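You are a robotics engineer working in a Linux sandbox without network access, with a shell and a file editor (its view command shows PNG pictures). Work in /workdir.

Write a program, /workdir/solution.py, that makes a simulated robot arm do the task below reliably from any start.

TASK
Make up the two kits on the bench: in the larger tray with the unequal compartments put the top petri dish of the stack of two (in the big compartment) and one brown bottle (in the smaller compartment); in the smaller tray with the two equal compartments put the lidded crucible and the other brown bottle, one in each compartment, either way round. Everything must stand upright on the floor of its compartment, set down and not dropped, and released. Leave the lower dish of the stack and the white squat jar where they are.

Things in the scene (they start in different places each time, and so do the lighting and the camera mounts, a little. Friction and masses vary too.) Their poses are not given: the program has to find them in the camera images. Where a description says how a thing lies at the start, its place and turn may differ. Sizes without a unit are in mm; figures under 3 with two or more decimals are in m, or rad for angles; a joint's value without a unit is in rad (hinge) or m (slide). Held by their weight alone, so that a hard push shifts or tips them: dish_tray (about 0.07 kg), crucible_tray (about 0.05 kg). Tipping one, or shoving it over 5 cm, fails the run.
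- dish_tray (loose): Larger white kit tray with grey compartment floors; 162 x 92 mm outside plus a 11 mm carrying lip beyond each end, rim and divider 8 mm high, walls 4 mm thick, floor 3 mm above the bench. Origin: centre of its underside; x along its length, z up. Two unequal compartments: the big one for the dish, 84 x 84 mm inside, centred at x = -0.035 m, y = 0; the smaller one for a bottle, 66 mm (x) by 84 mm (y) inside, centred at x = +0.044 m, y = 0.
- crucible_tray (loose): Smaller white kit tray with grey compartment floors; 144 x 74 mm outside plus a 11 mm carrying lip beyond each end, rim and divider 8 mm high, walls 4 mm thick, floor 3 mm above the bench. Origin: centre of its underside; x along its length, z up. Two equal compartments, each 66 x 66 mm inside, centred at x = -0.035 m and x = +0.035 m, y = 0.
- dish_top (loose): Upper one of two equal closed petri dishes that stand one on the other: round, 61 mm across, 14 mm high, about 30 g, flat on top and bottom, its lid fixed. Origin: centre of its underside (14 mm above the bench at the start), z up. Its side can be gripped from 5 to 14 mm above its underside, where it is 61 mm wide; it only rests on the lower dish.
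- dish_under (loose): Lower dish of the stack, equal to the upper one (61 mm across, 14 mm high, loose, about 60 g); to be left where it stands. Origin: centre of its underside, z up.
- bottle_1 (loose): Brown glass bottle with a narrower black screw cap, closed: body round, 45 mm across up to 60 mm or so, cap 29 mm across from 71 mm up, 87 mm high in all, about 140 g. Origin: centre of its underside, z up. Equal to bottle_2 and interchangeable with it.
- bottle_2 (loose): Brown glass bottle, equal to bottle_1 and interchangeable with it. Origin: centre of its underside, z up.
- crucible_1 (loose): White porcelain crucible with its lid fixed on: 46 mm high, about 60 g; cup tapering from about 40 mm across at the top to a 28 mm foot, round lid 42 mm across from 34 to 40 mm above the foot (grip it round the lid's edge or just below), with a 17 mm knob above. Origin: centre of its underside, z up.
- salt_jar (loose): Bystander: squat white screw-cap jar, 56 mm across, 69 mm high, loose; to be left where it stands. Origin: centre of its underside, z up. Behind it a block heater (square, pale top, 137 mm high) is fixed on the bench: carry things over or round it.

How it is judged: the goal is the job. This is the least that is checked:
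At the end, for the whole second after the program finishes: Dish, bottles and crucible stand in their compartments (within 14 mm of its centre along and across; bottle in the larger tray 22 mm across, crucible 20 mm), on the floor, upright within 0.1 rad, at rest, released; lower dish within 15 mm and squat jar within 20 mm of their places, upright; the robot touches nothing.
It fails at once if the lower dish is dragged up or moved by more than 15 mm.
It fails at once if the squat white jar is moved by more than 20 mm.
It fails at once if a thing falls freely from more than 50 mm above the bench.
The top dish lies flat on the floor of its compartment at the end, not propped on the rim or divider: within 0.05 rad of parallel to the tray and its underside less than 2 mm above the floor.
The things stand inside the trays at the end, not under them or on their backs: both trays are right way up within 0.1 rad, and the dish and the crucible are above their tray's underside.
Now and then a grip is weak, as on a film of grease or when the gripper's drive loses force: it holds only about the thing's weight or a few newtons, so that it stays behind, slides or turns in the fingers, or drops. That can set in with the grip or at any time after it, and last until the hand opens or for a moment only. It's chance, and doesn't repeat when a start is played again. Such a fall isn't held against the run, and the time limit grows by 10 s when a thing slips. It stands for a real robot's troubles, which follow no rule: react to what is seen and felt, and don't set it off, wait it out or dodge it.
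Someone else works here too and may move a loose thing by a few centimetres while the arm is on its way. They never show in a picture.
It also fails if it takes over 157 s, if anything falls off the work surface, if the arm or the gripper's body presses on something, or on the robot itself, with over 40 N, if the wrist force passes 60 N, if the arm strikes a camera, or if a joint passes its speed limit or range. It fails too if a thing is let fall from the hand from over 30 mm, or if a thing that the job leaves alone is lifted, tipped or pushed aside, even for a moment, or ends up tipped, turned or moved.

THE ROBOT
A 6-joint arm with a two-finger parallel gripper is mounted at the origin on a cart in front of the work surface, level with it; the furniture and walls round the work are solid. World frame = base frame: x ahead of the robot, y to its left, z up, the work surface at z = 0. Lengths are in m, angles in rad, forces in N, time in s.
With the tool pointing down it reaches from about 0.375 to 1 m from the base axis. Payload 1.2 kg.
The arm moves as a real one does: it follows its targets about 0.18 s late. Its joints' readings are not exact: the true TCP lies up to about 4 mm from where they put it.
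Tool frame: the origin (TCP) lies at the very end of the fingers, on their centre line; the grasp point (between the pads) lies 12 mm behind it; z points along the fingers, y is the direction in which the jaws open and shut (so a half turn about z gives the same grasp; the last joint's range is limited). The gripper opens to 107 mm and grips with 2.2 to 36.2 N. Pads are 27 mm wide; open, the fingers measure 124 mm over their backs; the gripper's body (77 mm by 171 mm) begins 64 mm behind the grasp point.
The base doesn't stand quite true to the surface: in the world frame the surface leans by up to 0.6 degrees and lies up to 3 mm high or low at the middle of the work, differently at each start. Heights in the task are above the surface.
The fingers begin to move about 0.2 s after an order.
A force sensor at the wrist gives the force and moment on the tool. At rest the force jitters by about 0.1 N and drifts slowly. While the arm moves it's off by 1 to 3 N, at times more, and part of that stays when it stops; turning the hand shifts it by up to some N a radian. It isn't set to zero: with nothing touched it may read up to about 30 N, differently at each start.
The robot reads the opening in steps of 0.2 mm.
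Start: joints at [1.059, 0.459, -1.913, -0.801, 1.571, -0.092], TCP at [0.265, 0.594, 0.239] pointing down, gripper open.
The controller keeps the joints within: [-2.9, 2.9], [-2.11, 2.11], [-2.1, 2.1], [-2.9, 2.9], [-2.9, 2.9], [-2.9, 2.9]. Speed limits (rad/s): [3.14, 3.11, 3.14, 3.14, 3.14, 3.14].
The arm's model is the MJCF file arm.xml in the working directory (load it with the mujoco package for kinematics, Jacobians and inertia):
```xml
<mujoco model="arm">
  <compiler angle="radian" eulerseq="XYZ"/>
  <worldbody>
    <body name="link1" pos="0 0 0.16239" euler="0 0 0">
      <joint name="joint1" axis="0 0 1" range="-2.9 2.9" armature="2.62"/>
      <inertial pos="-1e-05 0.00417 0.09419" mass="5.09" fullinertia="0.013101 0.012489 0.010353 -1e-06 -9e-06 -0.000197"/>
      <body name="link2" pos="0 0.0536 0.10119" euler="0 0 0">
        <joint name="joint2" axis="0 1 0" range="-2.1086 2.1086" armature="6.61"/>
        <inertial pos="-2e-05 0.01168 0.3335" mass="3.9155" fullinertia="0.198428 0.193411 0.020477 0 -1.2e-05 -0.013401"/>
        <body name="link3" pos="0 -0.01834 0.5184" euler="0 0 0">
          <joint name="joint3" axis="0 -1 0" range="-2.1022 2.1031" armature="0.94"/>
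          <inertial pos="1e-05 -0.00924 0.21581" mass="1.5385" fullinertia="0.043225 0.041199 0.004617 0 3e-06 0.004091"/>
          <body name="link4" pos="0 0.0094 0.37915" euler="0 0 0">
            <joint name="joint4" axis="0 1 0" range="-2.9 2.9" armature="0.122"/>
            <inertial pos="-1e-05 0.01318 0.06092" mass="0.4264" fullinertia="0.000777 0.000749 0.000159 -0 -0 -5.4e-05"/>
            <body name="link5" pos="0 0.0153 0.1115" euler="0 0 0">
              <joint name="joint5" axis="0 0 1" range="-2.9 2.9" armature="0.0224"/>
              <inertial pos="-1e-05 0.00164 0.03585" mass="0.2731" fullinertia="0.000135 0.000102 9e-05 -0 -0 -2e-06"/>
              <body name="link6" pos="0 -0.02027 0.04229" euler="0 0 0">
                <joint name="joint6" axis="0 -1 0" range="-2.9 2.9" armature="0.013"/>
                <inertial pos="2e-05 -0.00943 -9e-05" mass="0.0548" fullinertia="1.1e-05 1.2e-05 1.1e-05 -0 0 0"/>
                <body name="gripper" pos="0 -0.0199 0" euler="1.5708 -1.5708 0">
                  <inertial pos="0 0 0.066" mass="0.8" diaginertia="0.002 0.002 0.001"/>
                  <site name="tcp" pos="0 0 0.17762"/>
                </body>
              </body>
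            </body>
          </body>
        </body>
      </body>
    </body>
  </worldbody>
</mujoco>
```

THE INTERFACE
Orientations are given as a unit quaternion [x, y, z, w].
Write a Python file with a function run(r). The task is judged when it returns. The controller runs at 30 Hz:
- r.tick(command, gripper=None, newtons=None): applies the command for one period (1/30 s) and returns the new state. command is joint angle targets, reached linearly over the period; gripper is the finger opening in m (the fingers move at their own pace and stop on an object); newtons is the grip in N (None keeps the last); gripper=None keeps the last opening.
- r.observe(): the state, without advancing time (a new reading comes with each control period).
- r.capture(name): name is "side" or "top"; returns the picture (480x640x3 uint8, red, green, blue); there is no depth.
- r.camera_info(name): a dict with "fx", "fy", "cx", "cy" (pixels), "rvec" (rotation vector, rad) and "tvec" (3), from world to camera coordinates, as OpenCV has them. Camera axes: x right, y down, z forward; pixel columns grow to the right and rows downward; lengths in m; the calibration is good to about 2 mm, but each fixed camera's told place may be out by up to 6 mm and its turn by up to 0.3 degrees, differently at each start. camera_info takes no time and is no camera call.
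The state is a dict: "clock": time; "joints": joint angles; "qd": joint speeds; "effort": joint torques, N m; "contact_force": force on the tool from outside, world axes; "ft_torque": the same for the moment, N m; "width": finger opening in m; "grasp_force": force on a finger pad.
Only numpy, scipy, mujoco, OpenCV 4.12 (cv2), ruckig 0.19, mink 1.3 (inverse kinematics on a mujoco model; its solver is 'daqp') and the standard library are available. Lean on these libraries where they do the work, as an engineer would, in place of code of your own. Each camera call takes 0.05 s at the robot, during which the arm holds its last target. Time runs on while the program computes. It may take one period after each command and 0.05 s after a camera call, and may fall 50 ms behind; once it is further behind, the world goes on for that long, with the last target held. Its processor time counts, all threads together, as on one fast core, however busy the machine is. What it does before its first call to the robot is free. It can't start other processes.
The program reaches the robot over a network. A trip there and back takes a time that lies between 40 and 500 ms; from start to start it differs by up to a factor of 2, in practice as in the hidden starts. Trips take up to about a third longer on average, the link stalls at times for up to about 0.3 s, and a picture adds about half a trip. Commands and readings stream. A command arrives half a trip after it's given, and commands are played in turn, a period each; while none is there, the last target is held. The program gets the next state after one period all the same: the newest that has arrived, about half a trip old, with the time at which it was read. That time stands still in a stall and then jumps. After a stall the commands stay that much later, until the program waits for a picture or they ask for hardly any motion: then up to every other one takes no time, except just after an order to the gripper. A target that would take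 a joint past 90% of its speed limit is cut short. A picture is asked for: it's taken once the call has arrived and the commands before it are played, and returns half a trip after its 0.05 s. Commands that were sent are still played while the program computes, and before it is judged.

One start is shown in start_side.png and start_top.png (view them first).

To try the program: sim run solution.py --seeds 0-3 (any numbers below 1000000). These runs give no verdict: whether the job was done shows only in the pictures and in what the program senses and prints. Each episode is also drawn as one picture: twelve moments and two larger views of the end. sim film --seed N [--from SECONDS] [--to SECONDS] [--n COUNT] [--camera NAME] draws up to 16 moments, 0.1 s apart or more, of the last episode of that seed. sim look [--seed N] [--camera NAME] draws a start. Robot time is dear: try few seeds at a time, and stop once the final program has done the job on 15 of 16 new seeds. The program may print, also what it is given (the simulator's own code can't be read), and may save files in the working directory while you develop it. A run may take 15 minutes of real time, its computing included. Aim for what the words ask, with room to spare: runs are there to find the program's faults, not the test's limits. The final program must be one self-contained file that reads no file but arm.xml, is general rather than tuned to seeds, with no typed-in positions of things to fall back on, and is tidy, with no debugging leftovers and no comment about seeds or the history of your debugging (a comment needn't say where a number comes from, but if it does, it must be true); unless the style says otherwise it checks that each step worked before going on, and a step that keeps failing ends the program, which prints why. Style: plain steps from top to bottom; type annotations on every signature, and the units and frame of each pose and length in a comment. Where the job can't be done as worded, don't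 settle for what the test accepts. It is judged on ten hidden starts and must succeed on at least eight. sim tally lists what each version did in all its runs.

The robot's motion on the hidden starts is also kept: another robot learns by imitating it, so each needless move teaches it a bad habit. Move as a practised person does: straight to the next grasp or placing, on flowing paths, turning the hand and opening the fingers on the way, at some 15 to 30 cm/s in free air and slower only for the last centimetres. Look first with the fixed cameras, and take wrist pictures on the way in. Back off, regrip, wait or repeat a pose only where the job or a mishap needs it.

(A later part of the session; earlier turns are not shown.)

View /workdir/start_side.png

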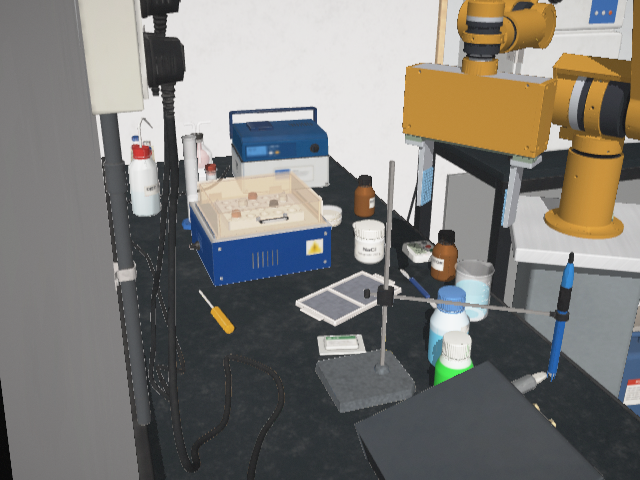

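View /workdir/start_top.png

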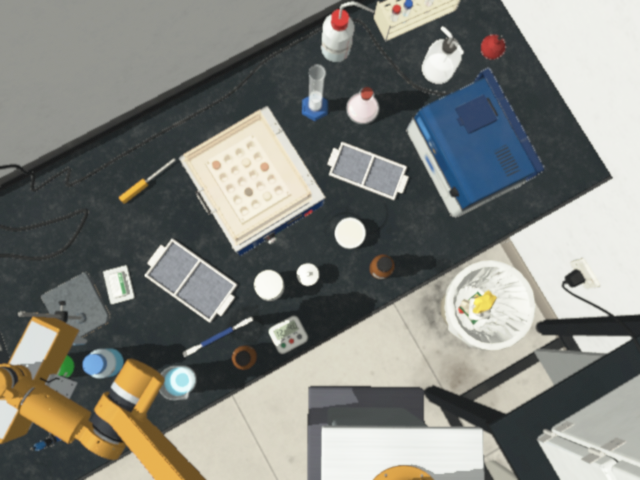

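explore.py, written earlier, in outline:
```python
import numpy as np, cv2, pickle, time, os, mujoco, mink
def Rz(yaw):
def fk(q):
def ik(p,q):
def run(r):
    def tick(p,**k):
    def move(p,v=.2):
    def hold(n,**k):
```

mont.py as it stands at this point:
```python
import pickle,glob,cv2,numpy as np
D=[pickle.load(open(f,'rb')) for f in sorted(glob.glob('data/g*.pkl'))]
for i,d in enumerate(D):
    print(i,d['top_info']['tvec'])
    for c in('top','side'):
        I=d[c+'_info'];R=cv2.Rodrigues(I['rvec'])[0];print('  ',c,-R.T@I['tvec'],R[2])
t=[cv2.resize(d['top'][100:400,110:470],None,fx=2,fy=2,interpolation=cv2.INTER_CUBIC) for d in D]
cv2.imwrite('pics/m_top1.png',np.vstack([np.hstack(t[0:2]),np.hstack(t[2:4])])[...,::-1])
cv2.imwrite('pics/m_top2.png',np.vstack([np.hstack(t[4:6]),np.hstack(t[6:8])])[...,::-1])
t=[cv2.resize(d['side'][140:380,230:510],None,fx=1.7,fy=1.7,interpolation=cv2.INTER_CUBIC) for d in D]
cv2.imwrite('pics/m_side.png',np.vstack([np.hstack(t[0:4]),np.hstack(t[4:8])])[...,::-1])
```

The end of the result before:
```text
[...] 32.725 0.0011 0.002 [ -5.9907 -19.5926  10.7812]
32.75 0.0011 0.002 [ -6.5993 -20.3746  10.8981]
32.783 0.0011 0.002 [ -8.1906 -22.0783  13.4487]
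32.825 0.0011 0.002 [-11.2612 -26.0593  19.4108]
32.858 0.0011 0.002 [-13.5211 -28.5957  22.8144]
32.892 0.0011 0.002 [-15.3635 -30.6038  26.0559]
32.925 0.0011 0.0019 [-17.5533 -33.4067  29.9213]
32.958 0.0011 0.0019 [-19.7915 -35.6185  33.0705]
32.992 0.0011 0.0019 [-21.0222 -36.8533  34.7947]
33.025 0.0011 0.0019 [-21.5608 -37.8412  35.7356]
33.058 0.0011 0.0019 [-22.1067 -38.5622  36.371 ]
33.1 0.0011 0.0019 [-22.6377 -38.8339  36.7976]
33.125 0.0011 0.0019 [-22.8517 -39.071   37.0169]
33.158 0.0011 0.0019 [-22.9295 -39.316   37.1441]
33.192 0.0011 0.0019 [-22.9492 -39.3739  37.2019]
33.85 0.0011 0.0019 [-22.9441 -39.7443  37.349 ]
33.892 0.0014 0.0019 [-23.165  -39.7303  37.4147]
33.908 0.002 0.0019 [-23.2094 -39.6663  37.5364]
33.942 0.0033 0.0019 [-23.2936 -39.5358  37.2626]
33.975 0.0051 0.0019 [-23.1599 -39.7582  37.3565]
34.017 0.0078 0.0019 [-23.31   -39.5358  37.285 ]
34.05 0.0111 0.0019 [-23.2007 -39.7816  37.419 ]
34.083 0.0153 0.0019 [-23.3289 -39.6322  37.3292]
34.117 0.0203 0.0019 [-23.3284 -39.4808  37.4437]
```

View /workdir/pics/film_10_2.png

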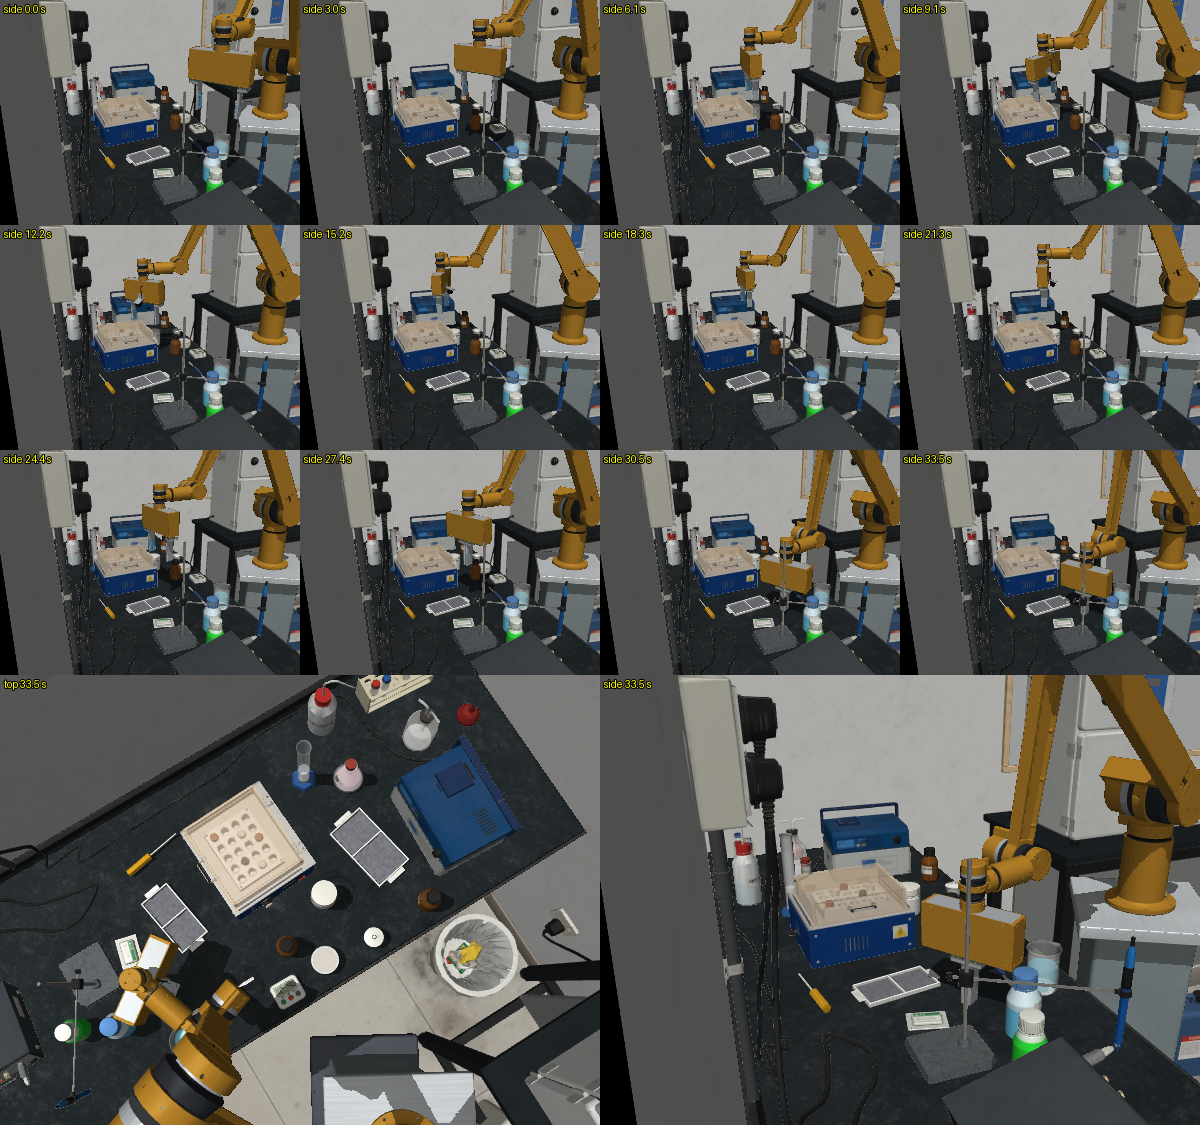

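```bash
cd /workdir; cat > an2.py <<'E'
import pickle,glob,cv2,numpy as np
from explore import *
np.set_printoptions(precision=4,suppress=True,linewidth=200)
log,pics=pickle.load(open(sorted(glob.glob('data/e*.pkl'))[0],'rb'))
d=pics[-1];print(fk(d['q']),fk(d['s']['joints']))
F=np.array([l[2]['contact_force'] for l in log]);F-=F[0]
for i in range(0,len(log)-200,12): print(round(log[i][2]['clock'],1),log[i][1],F[i])
from scipy.spatial.transform import Rotation as Ro
for tilt in (0,10,20,30):
  for z in (.01,.05,.1,.16):
    q=np.array([0,.8,-1.5,2.3,-1.57,0]);row=[]
    for r_ in (.34,.38,.42,.5,.6,.64,.68,.72,.76):
        R=Ro.from_euler('y',-tilt,degrees=True).as_matrix()@Rz(0)
        cfg.update(q); task.set_target(mink.SE3.from_rotation_and_translation(mink.SO3.from_matrix(R),np.array([r_,0,z])))
        for _ in range(30): cfg.integrate_inplace(.5*mink.solve_ik(cfg,[task],1.0,'daqp',1e-4),1.0)
        q=cfg.q.copy();row.append(f'{r_}:{q[2]:.2f}/{q[3]:.2f}'+('!' if np.linalg.norm(task.compute_error(cfg))>1e-3 else ' '))
    print(tilt,z,*row,q[[0,4,5]])
E
python an2.py
```

```text
[ 0.359   0.4995 -0.0013  1.151 ] [0.3595 0.5002 0.0019 1.1517]
0.5 [0.2648 0.5933 0.2379 1.151 ] [0. 0. 0.]
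1.0 [0.2648 0.5927 0.2374 1.1514] [-0.0755  0.0755  0.0041]
1.4 [0.2804 0.5617 0.2315 1.1516] [0.1844 0.9272 0.5842]
1.8 [0.3226 0.4898 0.2196 1.1504] [-0.944   0.2031 -0.1848]
2.2 [0.3771 0.4446 0.2191 1.1494] [ 0.8848  0.6961 -0.2437]
2.6 [0.3892 0.4334 0.2185 1.1515] [-0.1224  0.3549 -0.0679]
3.6 [0.3901 0.4325 0.218  1.1463] [-0.1701  0.4152 -0.3748]
4.0 [0.4237 0.4021 0.2111 0.8509] [-1.2587  0.3815 -0.6815]
4.4 [0.4764 0.3451 0.1958 0.3819] [-1.4567 -1.5332  0.4249]
5.4 [0.4792 0.3423 0.1955 0.351 ] [-1.8011 -0.4419  0.2043]
5.8 [0.4964 0.3223 0.1859 0.3999] [-2.014  -0.1062  0.1694]
6.3 [0.5443 0.2523 0.1485 0.5306] [-1.2202 -0.845   0.2676]
7.3 [0.5495 0.2442 0.145  0.5511] [-1.1517 -0.5061  0.008 ]
7.7 [0.5495 0.2441 0.1449 0.4722] [-1.3256 -1.0502  0.0949]
8.1 [ 0.5495  0.2441  0.1449 -0.01  ] [-3.4351  0.546   0.5012]
8.5 [ 0.5495  0.2441  0.1449 -0.4116] [-3.1444  0.7447 -0.0791]
9.5 [ 0.5495  0.2441  0.1449 -0.4494] [-3.6234  0.6617  0.1773]
9.9 [ 0.5495  0.2441  0.1449 -0.4809] [-3.5386  0.5291  0.1449]
10.3 [ 0.5495  0.2441  0.1449 -0.8032] [-2.7809  0.8033  0.2013]
10.7 [ 0.5495  0.2441  0.1449 -1.3929] [-3.7683  2.4247  0.7998]
11.1 [ 0.5495  0.2441  0.1449 -1.8686] [-2.9951  3.6771  0.1651]
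11.5 [ 0.5495  0.2441  0.1449 -1.9869] [-2.8     3.8183  0.0667]
12.5 [ 0.5495  0.2442  0.1449 -1.9901] [-2.8072  3.8052  0.2485]
12.9 [ 0.5518  0.2386  0.1449 -1.9002] [-2.5073  3.9493  0.085 ]
13.3 [ 0.5611  0.2138  0.1457 -1.5472] [-3.077   4.1104  0.3753]
13.7 [ 0.5752  0.1697  0.1475 -0.9472] [-4.171   1.7464 -0.414 ]
14.1 [ 0.5857  0.1271  0.1483 -0.3903] [-2.9878  0.0407  0.3998]
14.5 [ 0.59    0.1048  0.1485 -0.1046] [-3.2546  0.3896 -0.4002]
15.5 [ 0.5907  0.1005  0.1495 -0.0491] [-2.7056  0.1374  0.1317]
15.9 [ 0.591   0.0988  0.1495 -0.0382] [-2.5642  0.7043 -0.1078]
16.3 [0.6005 0.0176 0.1471 0.3123] [-1.376   0.0981  0.3323]
17.4 [ 0.6012 -0.036   0.1426  0.5513] [-1.2644 -0.4895  0.215 ]
17.8 [ 0.6014 -0.0359  0.1425  0.5469] [-1.3653 -0.5663  0.4052]
18.1 [ 0.6069 -0.0078  0.1326  0.4128] [-1.3142 -0.6552  0.1036]
18.5 [0.6082 0.0324 0.115  0.1993] [-2.5124 -0.0557  0.8335]
19.6 [0.6299 0.04   0.1199 0.151 ] [-2.2216 -0.6179  0.0741]
20.0 [0.6272 0.0408 0.1194 0.1508] [-1.8056 -0.3151  0.0377]
20.4 [0.6064 0.0576 0.1332 0.151 ] [-1.4987 -0.8148  0.2569]
20.8 [0.5876 0.0971 0.1694 0.1514] [-2.3037 -0.1619  0.6514]
21.2 [0.5669 0.1294 0.2023 0.1516] [-2.1746 -0.0998 -0.284 ]
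22.2 [0.5631 0.134  0.2068 0.1509] [-2.0458 -0.4749  0.2631]
22.6 [0.563  0.1348 0.2068 0.1523] [-2.0022 -0.2591  0.5693]
23.0 [0.5557 0.1683 0.2037 0.2193] [-1.7097 -0.7998 -0.0146]
23.4 [0.5303 0.2505 0.1922 0.398 ] [-1.6908 -0.0737  0.3067]
23.8 [0.4871 0.3418 0.1744 0.6386] [-0.6724 -1.8574  0.1141]
24.2 [0.447  0.4038 0.1594 0.8492] [-1.077  -0.0119  0.2944]
24.6 [0.4305 0.4256 0.1537 0.9395] [-0.0969 -0.2073  0.1253]
25.6 [0.4284 0.4283 0.1529 0.951 ] [-0.1855 -0.3179  0.3715]
26.0 [0.4283 0.4283 0.1529 0.951 ] [-0.3049 -0.3031  0.3847]
26.4 [0.4283 0.4283 0.1529 0.951 ] [-0.2593 -0.3683  0.1891]
26.8 [0.4283 0.4283 0.1529 0.951 ] [-0.2911 -0.4303  0.3036]
27.9 [0.4275 0.4291 0.1529 0.9534] [ 0.1564 -0.6     0.2446]
0 0.01 0.34:-2.04/1.80! 0.38:-1.93/1.89! 0.42:-1.81/1.98! 0.5:-1.57/2.15! 0.6:-1.21/2.38! 0.64:-1.04/2.49! 0.68:-0.84/2.61! 0.72:-0.57/2.77! 0.76:-0.34/2.90! [-0.1862 -1.5875  2.9   ]
0 0.05 0.34:-2.04/1.88! 0.38:-1.93/1.96! 0.42:-1.82/2.04! 0.5:-1.57/2.21! 0.6:-1.22/2.43! 0.64:-1.04/2.54! 0.68:-0.84/2.66! 0.72:-0.58/2.81! 0.76:-0.41/2.90! [-0.1866 -1.5875  2.9   ]
0 0.1 0.34:-2.03/1.99! 0.38:-1.92/2.06! 0.42:-1.81/2.14! 0.5:-1.56/2.29! 0.6:-1.21/2.50! 0.64:-1.04/2.60! 0.68:-0.83/2.72! 0.72:-0.57/2.88! 0.76:-0.49/2.90! [-0.1875 -1.5875  2.9   ]
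0 0.16 0.34:-2.00/2.13! 0.38:-1.90/2.20! 0.42:-1.78/2.26! 0.5:-1.54/2.40! 0.6:-1.18/2.60! 0.64:-1.01/2.70! 0.68:-0.80/2.82! 0.72:-0.63/2.90! 0.76:-0.59/2.90! [-0.1889 -1.5876  2.9   ]
10 0.01 0.34:-2.10/1.63! 0.38:-2.03/1.68! 0.42:-1.92/1.77! 0.5:-1.68/1.94! 0.6:-1.35/2.16! 0.64:-1.19/2.26! 0.68:-1.01/2.36! 0.72:-0.80/2.49! 0.76:-0.52/2.66! [ 0.1348 -1.5146 -2.9   ]
10 0.05 0.34:-2.10/1.72! 0.38:-2.03/1.77! 0.42:-1.92/1.85! 0.5:-1.68/2.00! 0.6:-1.34/2.22! 0.64:-1.19/2.31! 0.68:-1.01/2.42! 0.72:-0.80/2.54! 0.76:-0.52/2.70! [ 0.1348 -1.5146 -2.9   ]
10 0.1 0.34:-2.10/1.83! 0.38:-2.02/1.88! 0.42:-1.90/1.95! 0.5:-1.67/2.09! 0.6:-1.33/2.29! 0.64:-1.17/2.39! 0.68:-1.00/2.49! 0.72:-0.78/2.61! 0.76:-0.49/2.78! [ 0.1348 -1.5146 -2.9   ]
10 0.16 0.34:-2.09/1.97! 0.38:-1.98/2.02! 0.42:-1.87/2.08! 0.5:-1.64/2.21! 0.6:-1.30/2.40! 0.64:-1.14/2.49! 0.68:-0.96/2.59! 0.72:-0.74/2.71! 0.76:-0.41/2.89! [ 0.1348 -1.5146 -2.9   ]
20 0.01 0.34:-2.10/1.50! 0.38:-2.10/1.50! 0.42:-2.04/1.54! 0.5:-1.81/1.70! 0.6:-1.50/1.91! 0.64:-1.36/2.00! 0.68:-1.20/2.10! 0.72:-1.03/2.21! 0.76:-0.82/2.33! [ 0.142  -1.4895 -2.9   ]
20 0.05 0.34:-2.10/1.60! 0.38:-2.10/1.58! 0.42:-2.04/1.63! 0.5:-1.81/1.78! 0.6:-1.49/1.98! 0.64:-1.35/2.06! 0.68:-1.20/2.16! 0.72:-1.02/2.26! 0.76:-0.81/2.38! [ 0.142  -1.4895 -2.9   ]
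20 0.1 0.34:-2.10/1.72! 0.38:-2.10/1.69! 0.42:-2.02/1.74! 0.5:-1.79/1.88! 0.6:-1.48/2.06! 0.64:-1.33/2.14! 0.68:-1.18/2.23! 0.72:-1.00/2.33! 0.76:-0.79/2.46! [ 0.142  -1.4895 -2.9   ]
20 0.16 0.34:-2.10/1.85! 0.38:-2.08/1.83! 0.42:-1.98/1.89! 0.5:-1.75/2.01! 0.6:-1.44/2.17! 0.64:-1.30/2.25! 0.68:-1.14/2.34! 0.72:-0.96/2.44! 0.76:-0.73/2.56! [ 0.142  -1.4895 -2.9   ]
30 0.01 0.34:-2.10/1.37! 0.38:-2.10/1.36! 0.42:-2.10/1.35! 0.5:-1.94/1.46! 0.6:-1.65/1.66! 0.64:-1.51/1.75! 0.68:-1.37/1.84! 0.72:-1.22/1.93! 0.76:-1.05/2.03! [ 0.1502 -1.4628 -2.9   ]
30 0.05 0.34:-2.10/1.47! 0.38:-2.10/1.45! 0.42:-2.10/1.44! 0.5:-1.94/1.54! 0.6:-1.64/1.73! 0.64:-1.51/1.81! 0.68:-1.37/1.90! 0.72:-1.21/1.99! 0.76:-1.04/2.09! [ 0.1502 -1.4628 -2.9   ]
30 0.1 0.34:-2.10/1.60! 0.38:-2.10/1.57! 0.42:-2.10/1.54! 0.5:-1.92/1.65! 0.6:-1.62/1.82! 0.64:-1.49/1.90! 0.68:-1.35/1.98! 0.72:-1.19/2.07! 0.76:-1.02/2.17! [ 0.1502 -1.4628 -2.9   ]
30 0.16 0.34:-2.10/1.75! 0.38:-2.10/1.70! 0.42:-2.09/1.68! 0.5:-1.88/1.79! 0.6:-1.58/1.94! 0.64:-1.45/2.01! 0.68:-1.31/2.09! 0.72:-1.15/2.17! 0.76:-0.97/2.27! [ 0.1502 -1.4628 -2.9   ]
```

```bash
cd /workdir; cat > explore2.py <<'E'
import numpy as np, cv2, pickle, time, os, mujoco, mink
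from scipy.spatial.transform import Rotation as Ro
M=mujoco.MjModel.from_xml_path('arm.xml')
cfg=mink.Configuration(M); task=mink.FrameTask('tcp','site',1.0,1.0)
def rot(h,t): return Ro.from_euler('ZY',[h,np.pi-t]).as_matrix()
def fk(q):
    cfg.update(q); return cfg.get_transform_frame_to_world('tcp','site').as_matrix()
def ik(p,q,n=3):
    cfg.update(q); task.set_target(mink.SE3.from_rotation_and_translation(mink.SO3.from_matrix(rot(p[3],p[4])),np.array(p[:3])))
    for _ in range(n): cfg.integrate_inplace(mink.solve_ik(cfg,[task],1.0,'daqp',1e-6),1.0)
    return cfg.q.copy()
def run(r):
    log=[];pics=[];touches=[]
    s=r.observe(); S={'q':s['joints'].copy()}
    def tq(q,**k):
        S['q']=q; s=r.tick(q,**k); log.append((q,s,k)); return s
    def tick(p,**k):
        S['p']=np.array(p); return tq(ik(p,S['q']),**k)
    mj=lambda u:10*u**3-15*u**4+6*u**5
    def move(p,v=.2,guard=False):
        a=S['p'].copy();p=np.array(p,float);T=max(np.linalg.norm(p[:3]-a[:3])/v*1.5,abs(p[3]-a[3])*1.2,abs(p[4]-a[4])*2,.5);n=int(T*30)
        for i in range(1,n+1):
            s=tick(a+(p-a)*mj(i/n))
            if guard:
                if i%4==0: print(S['q'][3].round(3),(s['joints']-S['q']).round(4),s['effort'].round(1))
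                if S['q'][3]-s['joints'][3]>.04: break
    def hold(n,**k):
        for _ in range(n): tick(S['p'],**k);k={}
    def pic():
        d={}
        for c in('top','side'): d[c]=r.capture(c);d[c+'_info']=r.camera_info(c)
        d['s']=r.observe();d['q']=S['q'].copy();pics.append(d);return d
    try:
        pic()
        p=np.array([.42,.25,.16,.5,0]); q1=ik(p,np.array([.5,.7,-1.7,2.3,-1.57,0]),12); q0=S['q'].copy()
        for i in range(1,91):
            u=mj(i/90); tq(q0+(q1-q0)*u+np.array([0,-.12,0,0,0,0])*4*u*(1-u))
        S['p']=p; hold(10);pic()
        for p in [(.44,.2,.12,-.3,0),(.44,.2,.12,1.7,0),(.47,.08,.12,.2,.35),(.47,.0,.12,-.9,0),(.6,.03,.10,.9,0),(.66,.07,.10,.9,.35),(.45,.05,.15,1.,.2),(.41,.40,.15,1.,0),(.42,.42,.05,1.,0),(.49,.49,.08,1.,.35),(.40,.40,.15,1.,0)]:
            move(p);hold(10);pic()
        move((.44,.44,.2,.8,0))
        move((.47,.47,.22,.8,0),v=.02,guard=True);hold(10);pic()
        move((.40,.40,.15,1.,0))
    finally:
        pickle.dump((log,pics),open(f'data/f{time.time():.3f}.pkl','wb'))
E
python - <<'E'
from explore2 import *
q0=np.array([1.059, 0.459, -1.913, -0.801, 1.571, -0.092])
p=np.array([.42,.25,.16,.5,0]); q1=ik(p,np.array([.5,.7,-1.7,2.3,-1.57,0]),12);print(q1,fk(q1).round(3))
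for u in np.linspace(0,1,11):
    T=fk(q0+(q1-q0)*u+np.array([0,-.12,0,0,0,0])*4*u*(1-u));print(T[:3,3].round(3),T[:3,2].round(2),T[:3,1].round(2))
print(rot(0,.35).round(2))
for p in [(.66,.07,.10,.9,.35),(.6,.03,.10,.9,0),(.44,.44,.2,.8,0),(.47,.47,.22,.8,0)]: print(ik(p,q1,20))
E
```

```text
[ 0.41392636  0.77017215 -1.54864156  2.39357559 -1.57079999 -0.08607731] [[-0.878 -0.479  0.     0.42 ]
 [-0.479  0.878  0.     0.25 ]
 [-0.     0.    -1.     0.16 ]
 [ 0.     0.     0.     1.   ]]
[0.265 0.594 0.238] [-0. -0. -1.] [ 0.91 -0.41 -0.  ]
[0.33  0.494 0.231] [ 0.12 -0.38 -0.92] [ 0.89 -0.37  0.27]
[0.382 0.399 0.253] [ 0.22 -0.69 -0.69] [ 0.88 -0.17  0.45]
[0.43  0.326 0.29 ] [ 0.33 -0.86 -0.39] [0.87 0.12 0.47]
[0.478 0.282 0.324] [ 0.49 -0.86 -0.13] [0.85 0.43 0.31]
[0.525 0.263 0.336] [ 0.67 -0.74 -0.  ] [0.74 0.67 0.03]
[0.56  0.258 0.316] [ 0.83 -0.56 -0.06] [ 0.52  0.81 -0.27]
[0.571 0.255 0.268] [ 0.88 -0.37 -0.3 ] [ 0.2   0.85 -0.48]
[0.547 0.25  0.209] [ 0.75 -0.23 -0.62] [-0.15  0.85 -0.5 ]
[0.49  0.246 0.166] [ 0.44 -0.12 -0.89] [-0.41  0.85 -0.32]
[0.42 0.25 0.16] [ 0.  0. -1.] [-0.48  0.88  0.  ]
[[-0.94  0.    0.34]
 [ 0.    1.    0.  ]
 [-0.34  0.   -0.94]]
[-0.07911837  1.01520375 -1.11665773  2.37967949 -1.85939515 -0.94984118]
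[-0.05001686  1.01822367 -1.16477825  2.52939004 -1.57079846 -0.95002053]
[ 0.68888881  0.95444326 -1.01009029  2.74785583 -1.57079998 -0.11111486]
[ 0.69487853  1.03641566 -0.77540433  2.9        -1.57082584 -0.10512513]
```

```bash
cd /workdir; sed -i 's/\[.42,.25,.16,.5,0\]/[.42,.25,.19,.5,0]/; s/(.42,.42,.05,1.,0)/(.42,.42,.07,1.,0)/' explore2.py; sim run explore2.py --seeds 2-4
```

```text
seed 2: ran (35.08 s)
  peaks (forces smoothed over 0.04 s; joint_speed as a share of its limit): {'wrist_N': 1.16, 'joint_speed': 0.64}; upsets: ['dish_tray was moved 19 mm at 11.5 s']
seed 3: ran (34.27 s)
  peaks (forces smoothed over 0.04 s; joint_speed as a share of its limit): {'wrist_N': 0.9, 'joint_speed': 0.64}; upsets: ['dish_tray was moved 25 mm at 1.4 s']
seed 4: ran (33.87 s)
  peaks (forces smoothed over 0.04 s; joint_speed as a share of its limit): {'wrist_N': 0.94, 'joint_speed': 0.64}
seed 2 drawn, picture: /workdir/pics/film_13_2.png
seed 3 drawn, picture: /workdir/pics/film_13_3.png
seed 4 drawn, picture: /workdir/pics/film_13_4.png
3 run
```

```bash
cd /workdir; cat > an3.py <<'E'
import pickle,glob,cv2,numpy as np
from explore2 import fk
np.set_printoptions(precision=3,suppress=True,linewidth=200)
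for k,f in enumerate(sorted(glob.glob('data/f*.pkl'))):
    log,pics=pickle.load(open(f,'rb'));print(f,pics[0]['top_info']['tvec'],log[-1][1]['clock'])
    for t in (1.4,11.5):
        l=min(log,key=lambda l:abs(l[1]['clock']-t));print(t,fk(l[1]['joints'])[:3,3])
    print([round(p['s']['clock'],1) for p in pics])
    if k==0:
        for l in log[-160:-40:6]: print(l[0][3].round(3),l[1]['joints']-l[0],l[1]['effort'])
    t=[d['top'][40:400,60:500] for d in pics[1:13]]
    cv2.imwrite(f'pics/f_top{k}.png',np.vstack([np.hstack(t[i:i+4]) for i in (0,4,8)])[...,::-1])
    t=[d['side'][0:360,120:560] for d in pics[1:13]]
    cv2.imwrite(f'pics/f_side{k}.png',np.vstack([np.hstack(t[i:i+4]) for i in (0,4,8)])[...,::-1])
E
python an3.py
```

View /workdir/pics/f_top0.png

View /workdir/pics/f_side0.png

```text
data/f1799222713.759.pkl [0.206 0.523 1.302] 32.775
1.4 [0.296 0.548 0.231]
11.5 [0.468 0.086 0.12 ]
[0.5, 4.5, 6.3, 9.7, 12.4, 14.6, 17.7, 19.4, 21.9, 25.5, 27.0, 28.7, 30.7, 32.2]
2.544 [-0.031 -0.028 -0.056 -0.041 -0.004 -0.033] [ -0.841 -26.797   5.577   2.131   0.052   0.098]
2.545 [-0.008 -0.007 -0.015 -0.011 -0.001 -0.008] [ -0.122 -27.763   5.624   2.121   0.031   0.075]
2.545 [-0.002 -0.001 -0.003 -0.002 -0.    -0.001] [  0.732 -26.773   5.889   2.128   0.076   0.168]
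2.538 [-0.001 -0.01  -0.003  0.007  0.    -0.001] [  1.297 -25.878   6.211   2.21    0.067   0.079]
2.496 [-0.01  -0.078 -0.029  0.049  0.    -0.01 ] [  1.534 -20.812   6.359   1.528   0.098   0.086]
2.47 [-0.013 -0.106 -0.046  0.057  0.    -0.012] [  1.776 -12.542   6.189   1.366   0.01    0.164]
2.469 [-0.005 -0.04  -0.021  0.021  0.    -0.005] [  0.843 -33.183   5.985   1.848   0.094   0.088]
2.469 [-0.    -0.001 -0.002  0.002  0.    -0.   ] [  0.991 -32.888   5.766   1.714   0.081   0.053]
2.444 [ 0.003  0.004 -0.014  0.024  0.014  0.003] [  1.279 -27.645   5.707   1.618   0.065   0.133]
2.349 [ 0.013  0.018 -0.053  0.114  0.063  0.007] [ -1.663 -33.509   6.641   1.466  -0.128  -0.124]
2.262 [ 0.015  0.017 -0.055  0.147  0.075 -0.001] [ -0.816 -32.435   5.808   1.606  -0.167  -0.08 ]
2.251 [ 0.007  0.006 -0.023  0.072  0.036 -0.003] [ -0.631 -31.526   6.054   1.546  -0.166   0.044]
2.251 [ 0.001  0.001 -0.003  0.013  0.007 -0.001] [ -0.354 -31.833   6.086   1.524  -0.189   0.124]
2.256 [-0.     0.002  0.003 -0.005 -0.002  0.   ] [ -0.921 -32.909   6.74    1.299  -0.162   0.134]
2.305 [-0.003  0.023  0.029 -0.054 -0.021  0.004] [ -0.873 -33.893   5.963   1.767  -0.083   0.078]
2.397 [-0.007  0.054  0.072 -0.126 -0.05   0.006] [  1.831 -37.66    4.59    2.078   0.064  -0.056]
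2.483 [-0.01   0.068  0.099 -0.16  -0.066  0.001] [  1.173 -32.743   5.149   1.918   0.026  -0.051]
2.525 [-0.008  0.046  0.075 -0.109 -0.047 -0.003] [  1.258 -31.532   4.922   2.124   0.064  -0.147]
2.529 [-0.003  0.015  0.028 -0.039 -0.017 -0.002] [  0.907 -26.767   5.317   1.941   0.097   0.11 ]
2.529 [-0.001  0.002  0.005 -0.007 -0.003 -0.001] [  0.937 -27.695   5.17    2.07    0.182   0.115]
data/f1799222716.135.pkl [0.215 0.523 1.307] 33.5833
1.4 [0.284 0.567 0.233]
11.5 [0.467 0.093 0.12 ]
[0.6, 4.5, 6.4, 9.8, 12.6, 14.8, 17.9, 19.7, 22.3, 25.9, 27.4, 29.2, 31.5, 33.0]
data/f1799222718.221.pkl [0.208 0.543 1.281] 32.3833
1.4 [0.302 0.538 0.231]
11.5 [0.468 0.086 0.12 ]
[0.5, 4.5, 6.4, 9.7, 12.4, 14.6, 17.6, 19.2, 21.7, 25.3, 26.8, 28.4, 30.4, 31.9]
```

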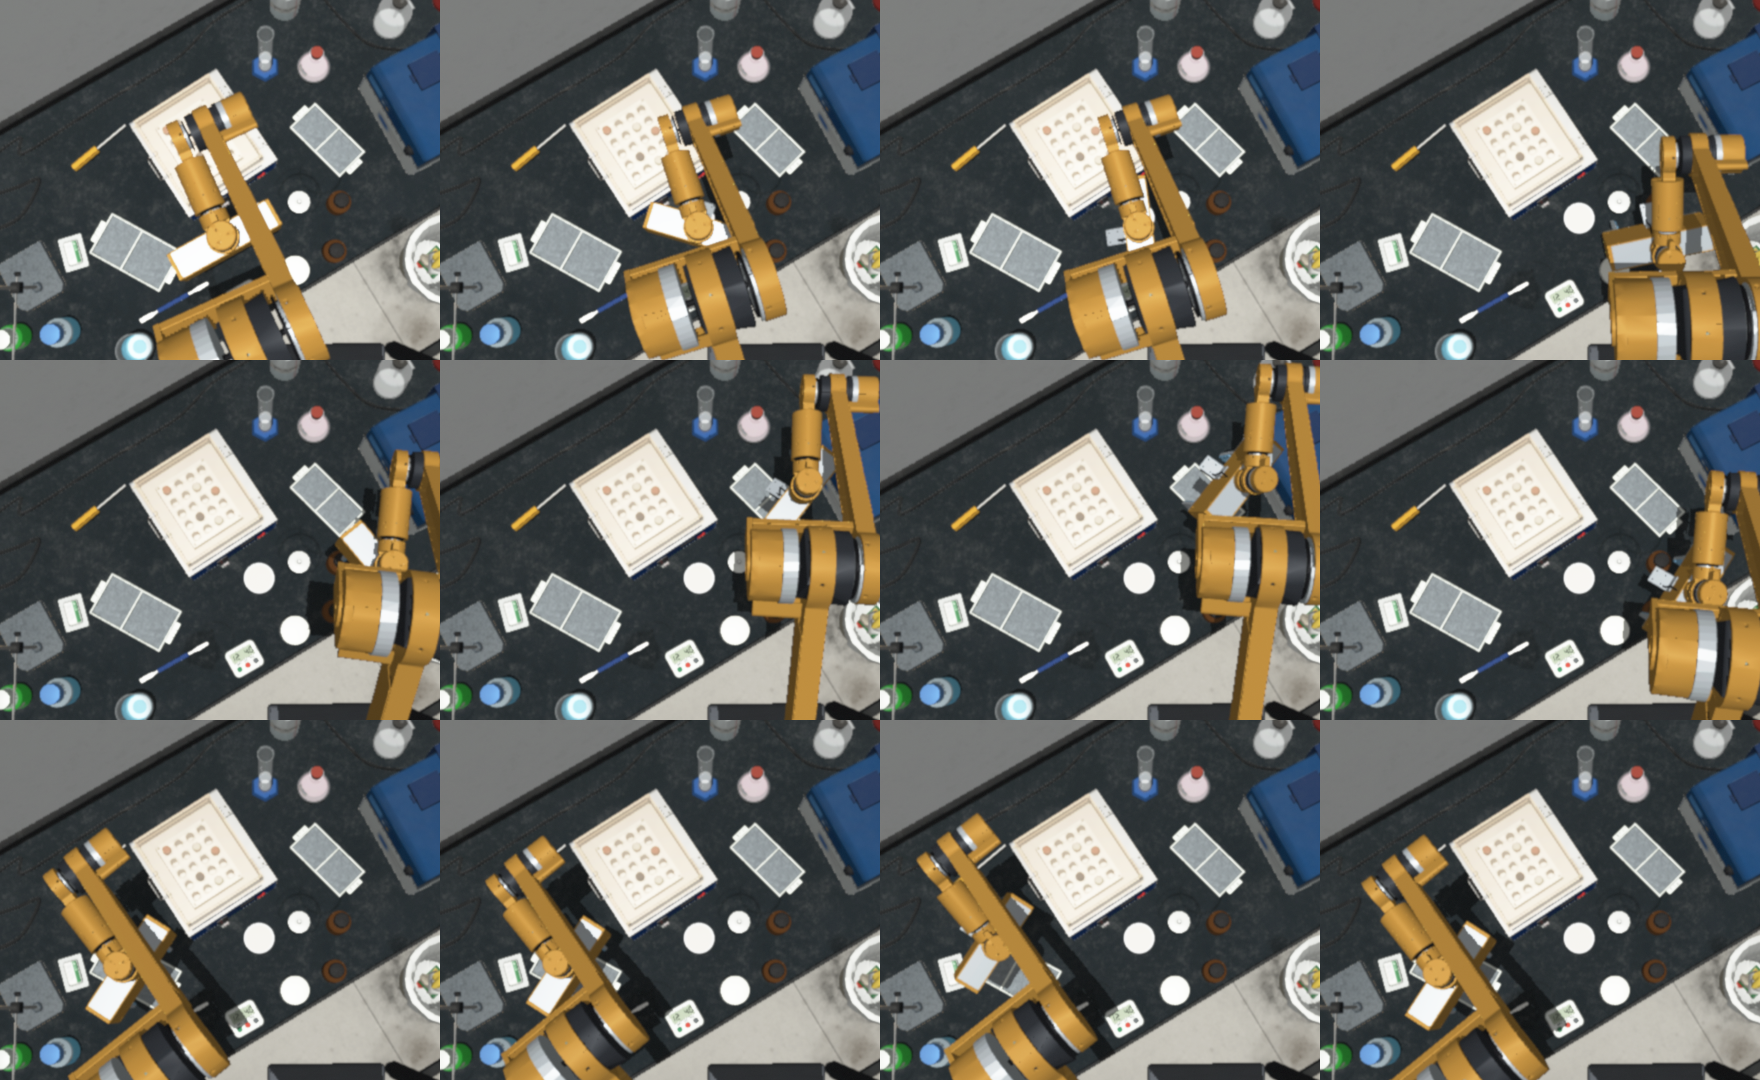

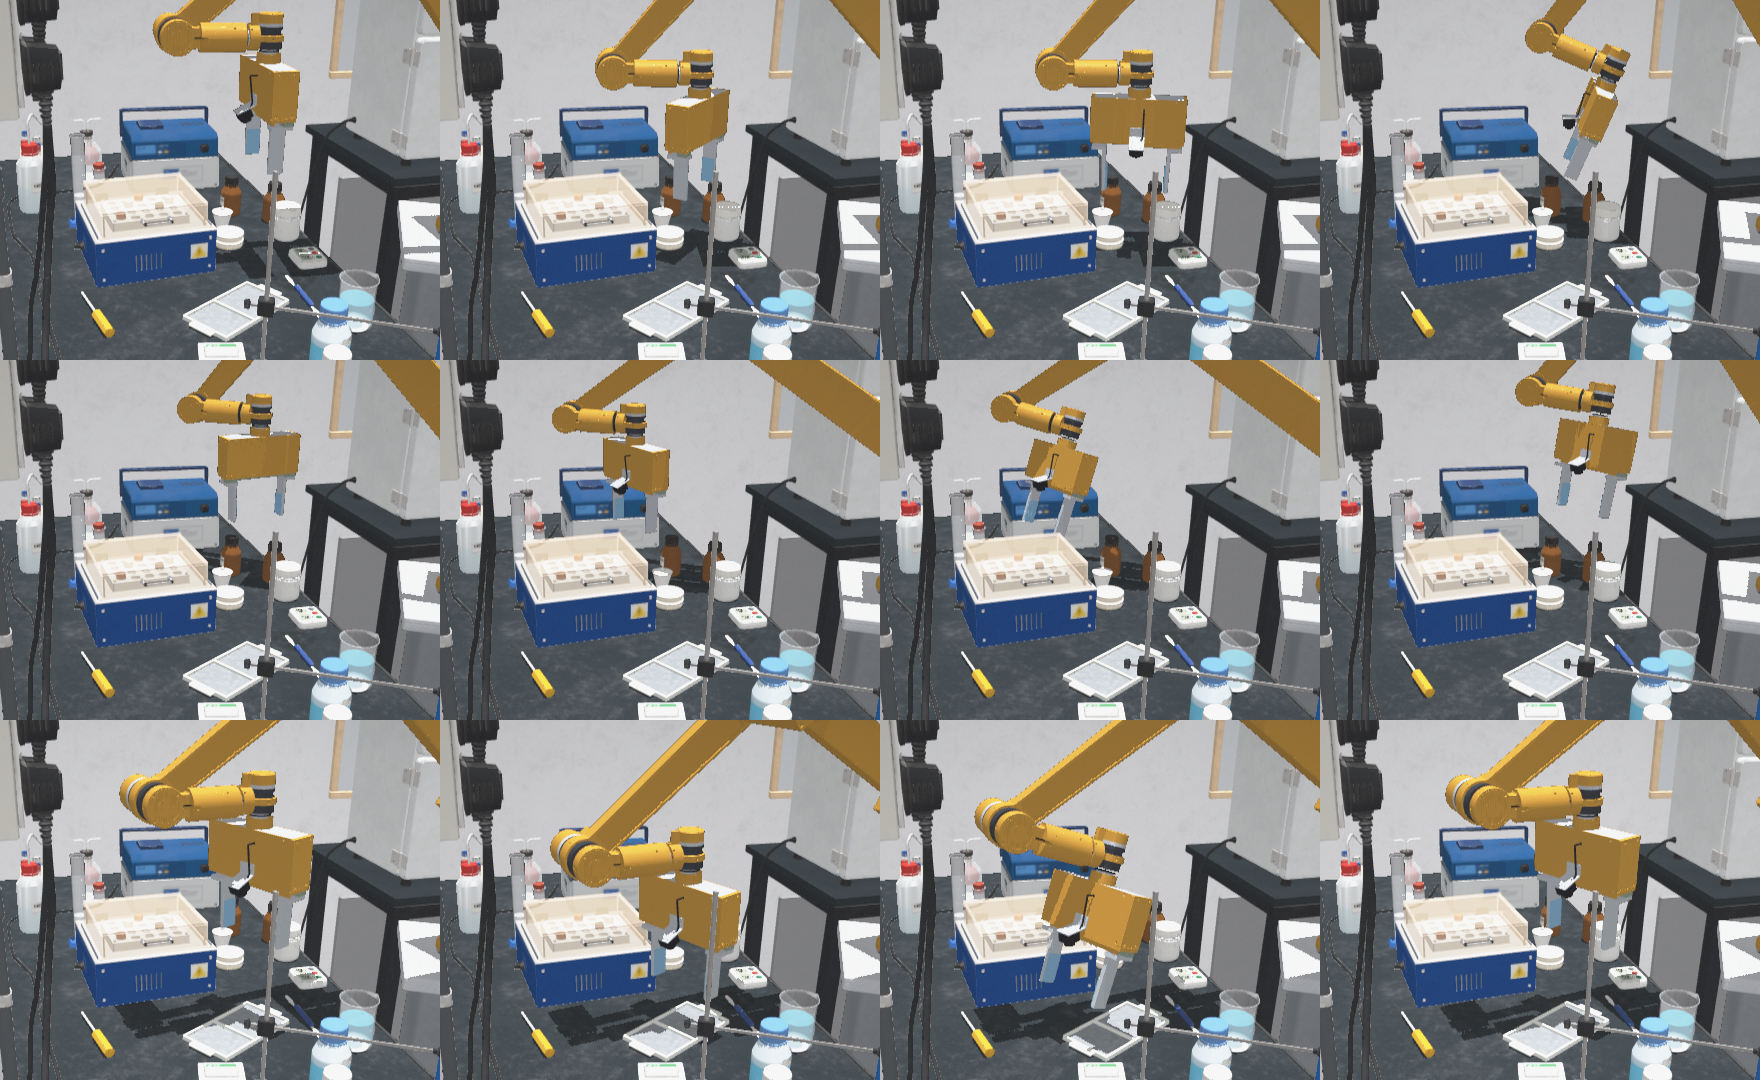

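```bash
cd /workdir; cat > dv.py <<'E'
import pickle,glob,cv2,numpy as np
from explore2 import fk
np.set_printoptions(precision=4,suppress=True,linewidth=200)
def proj(I,P):
    R=cv2.Rodrigues(I['rvec'])[0];c=P@R.T+I['tvec'];return np.stack([I['fx']*c[...,0]/c[...,2]+I['cx'],I['fy']*c[...,1]/c[...,2]+I['cy']],-1)
F=[pickle.load(open(f,'rb'))[1] for f in sorted(glob.glob('data/f*.pkl'))]
G=[pickle.load(open(f,'rb')) for f in sorted(glob.glob('data/g*.pkl'))]
def plane(d,c,o,a,b,ra,rb,st=.0004):
    T=fk(d['s']['joints']);A,B=np.meshgrid(np.arange(*ra,st),np.arange(*rb,st))
    P=np.array(o)+A[...,None]*a+B[...,None]*b;uv=proj(d[c+'_info'],P@T[:3,:3].T+T[:3,3]).astype('f4')
    im=cv2.remap(d[c],uv[...,0],uv[...,1],cv2.INTER_CUBIC)
    for v in np.arange(-.3,.3,.02):
        i=int(round((v-ra[0])/st));cv2.line(im,(i,0),(i,999),(0,255,0),1);cv2.putText(im,f'{v*1000:.0f}',(i,10),0,.35,(255,0,0))
        i=int(round((v-rb[0])/st));cv2.line(im,(0,i),(999,i),(0,255,0),1);cv2.putText(im,f'{v*1000:.0f}',(0,i),0,.35,(255,0,0))
    return im
E
python - <<'E'
from dv import *
ex,ey,ez=np.eye(3)
a=[plane(F[0][i],'side',[x,0,0],u,ez,(-.11,.11),(-.2,.02)) for i,x,u in ((3,-.025,ey),(5,.025,ey),(4,0,ex))]
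b=[plane(F[k][i],'top',[0,0,-.165],ey,ex,(-.11,.11),(-.11,.11)) for k,i in ((0,1),(1,1),(2,9))]
cv2.imwrite('pics/hand.png',np.vstack([np.hstack(a),np.hstack(b)])[...,::-1])
E
```

View /workdir/pics/hand.png

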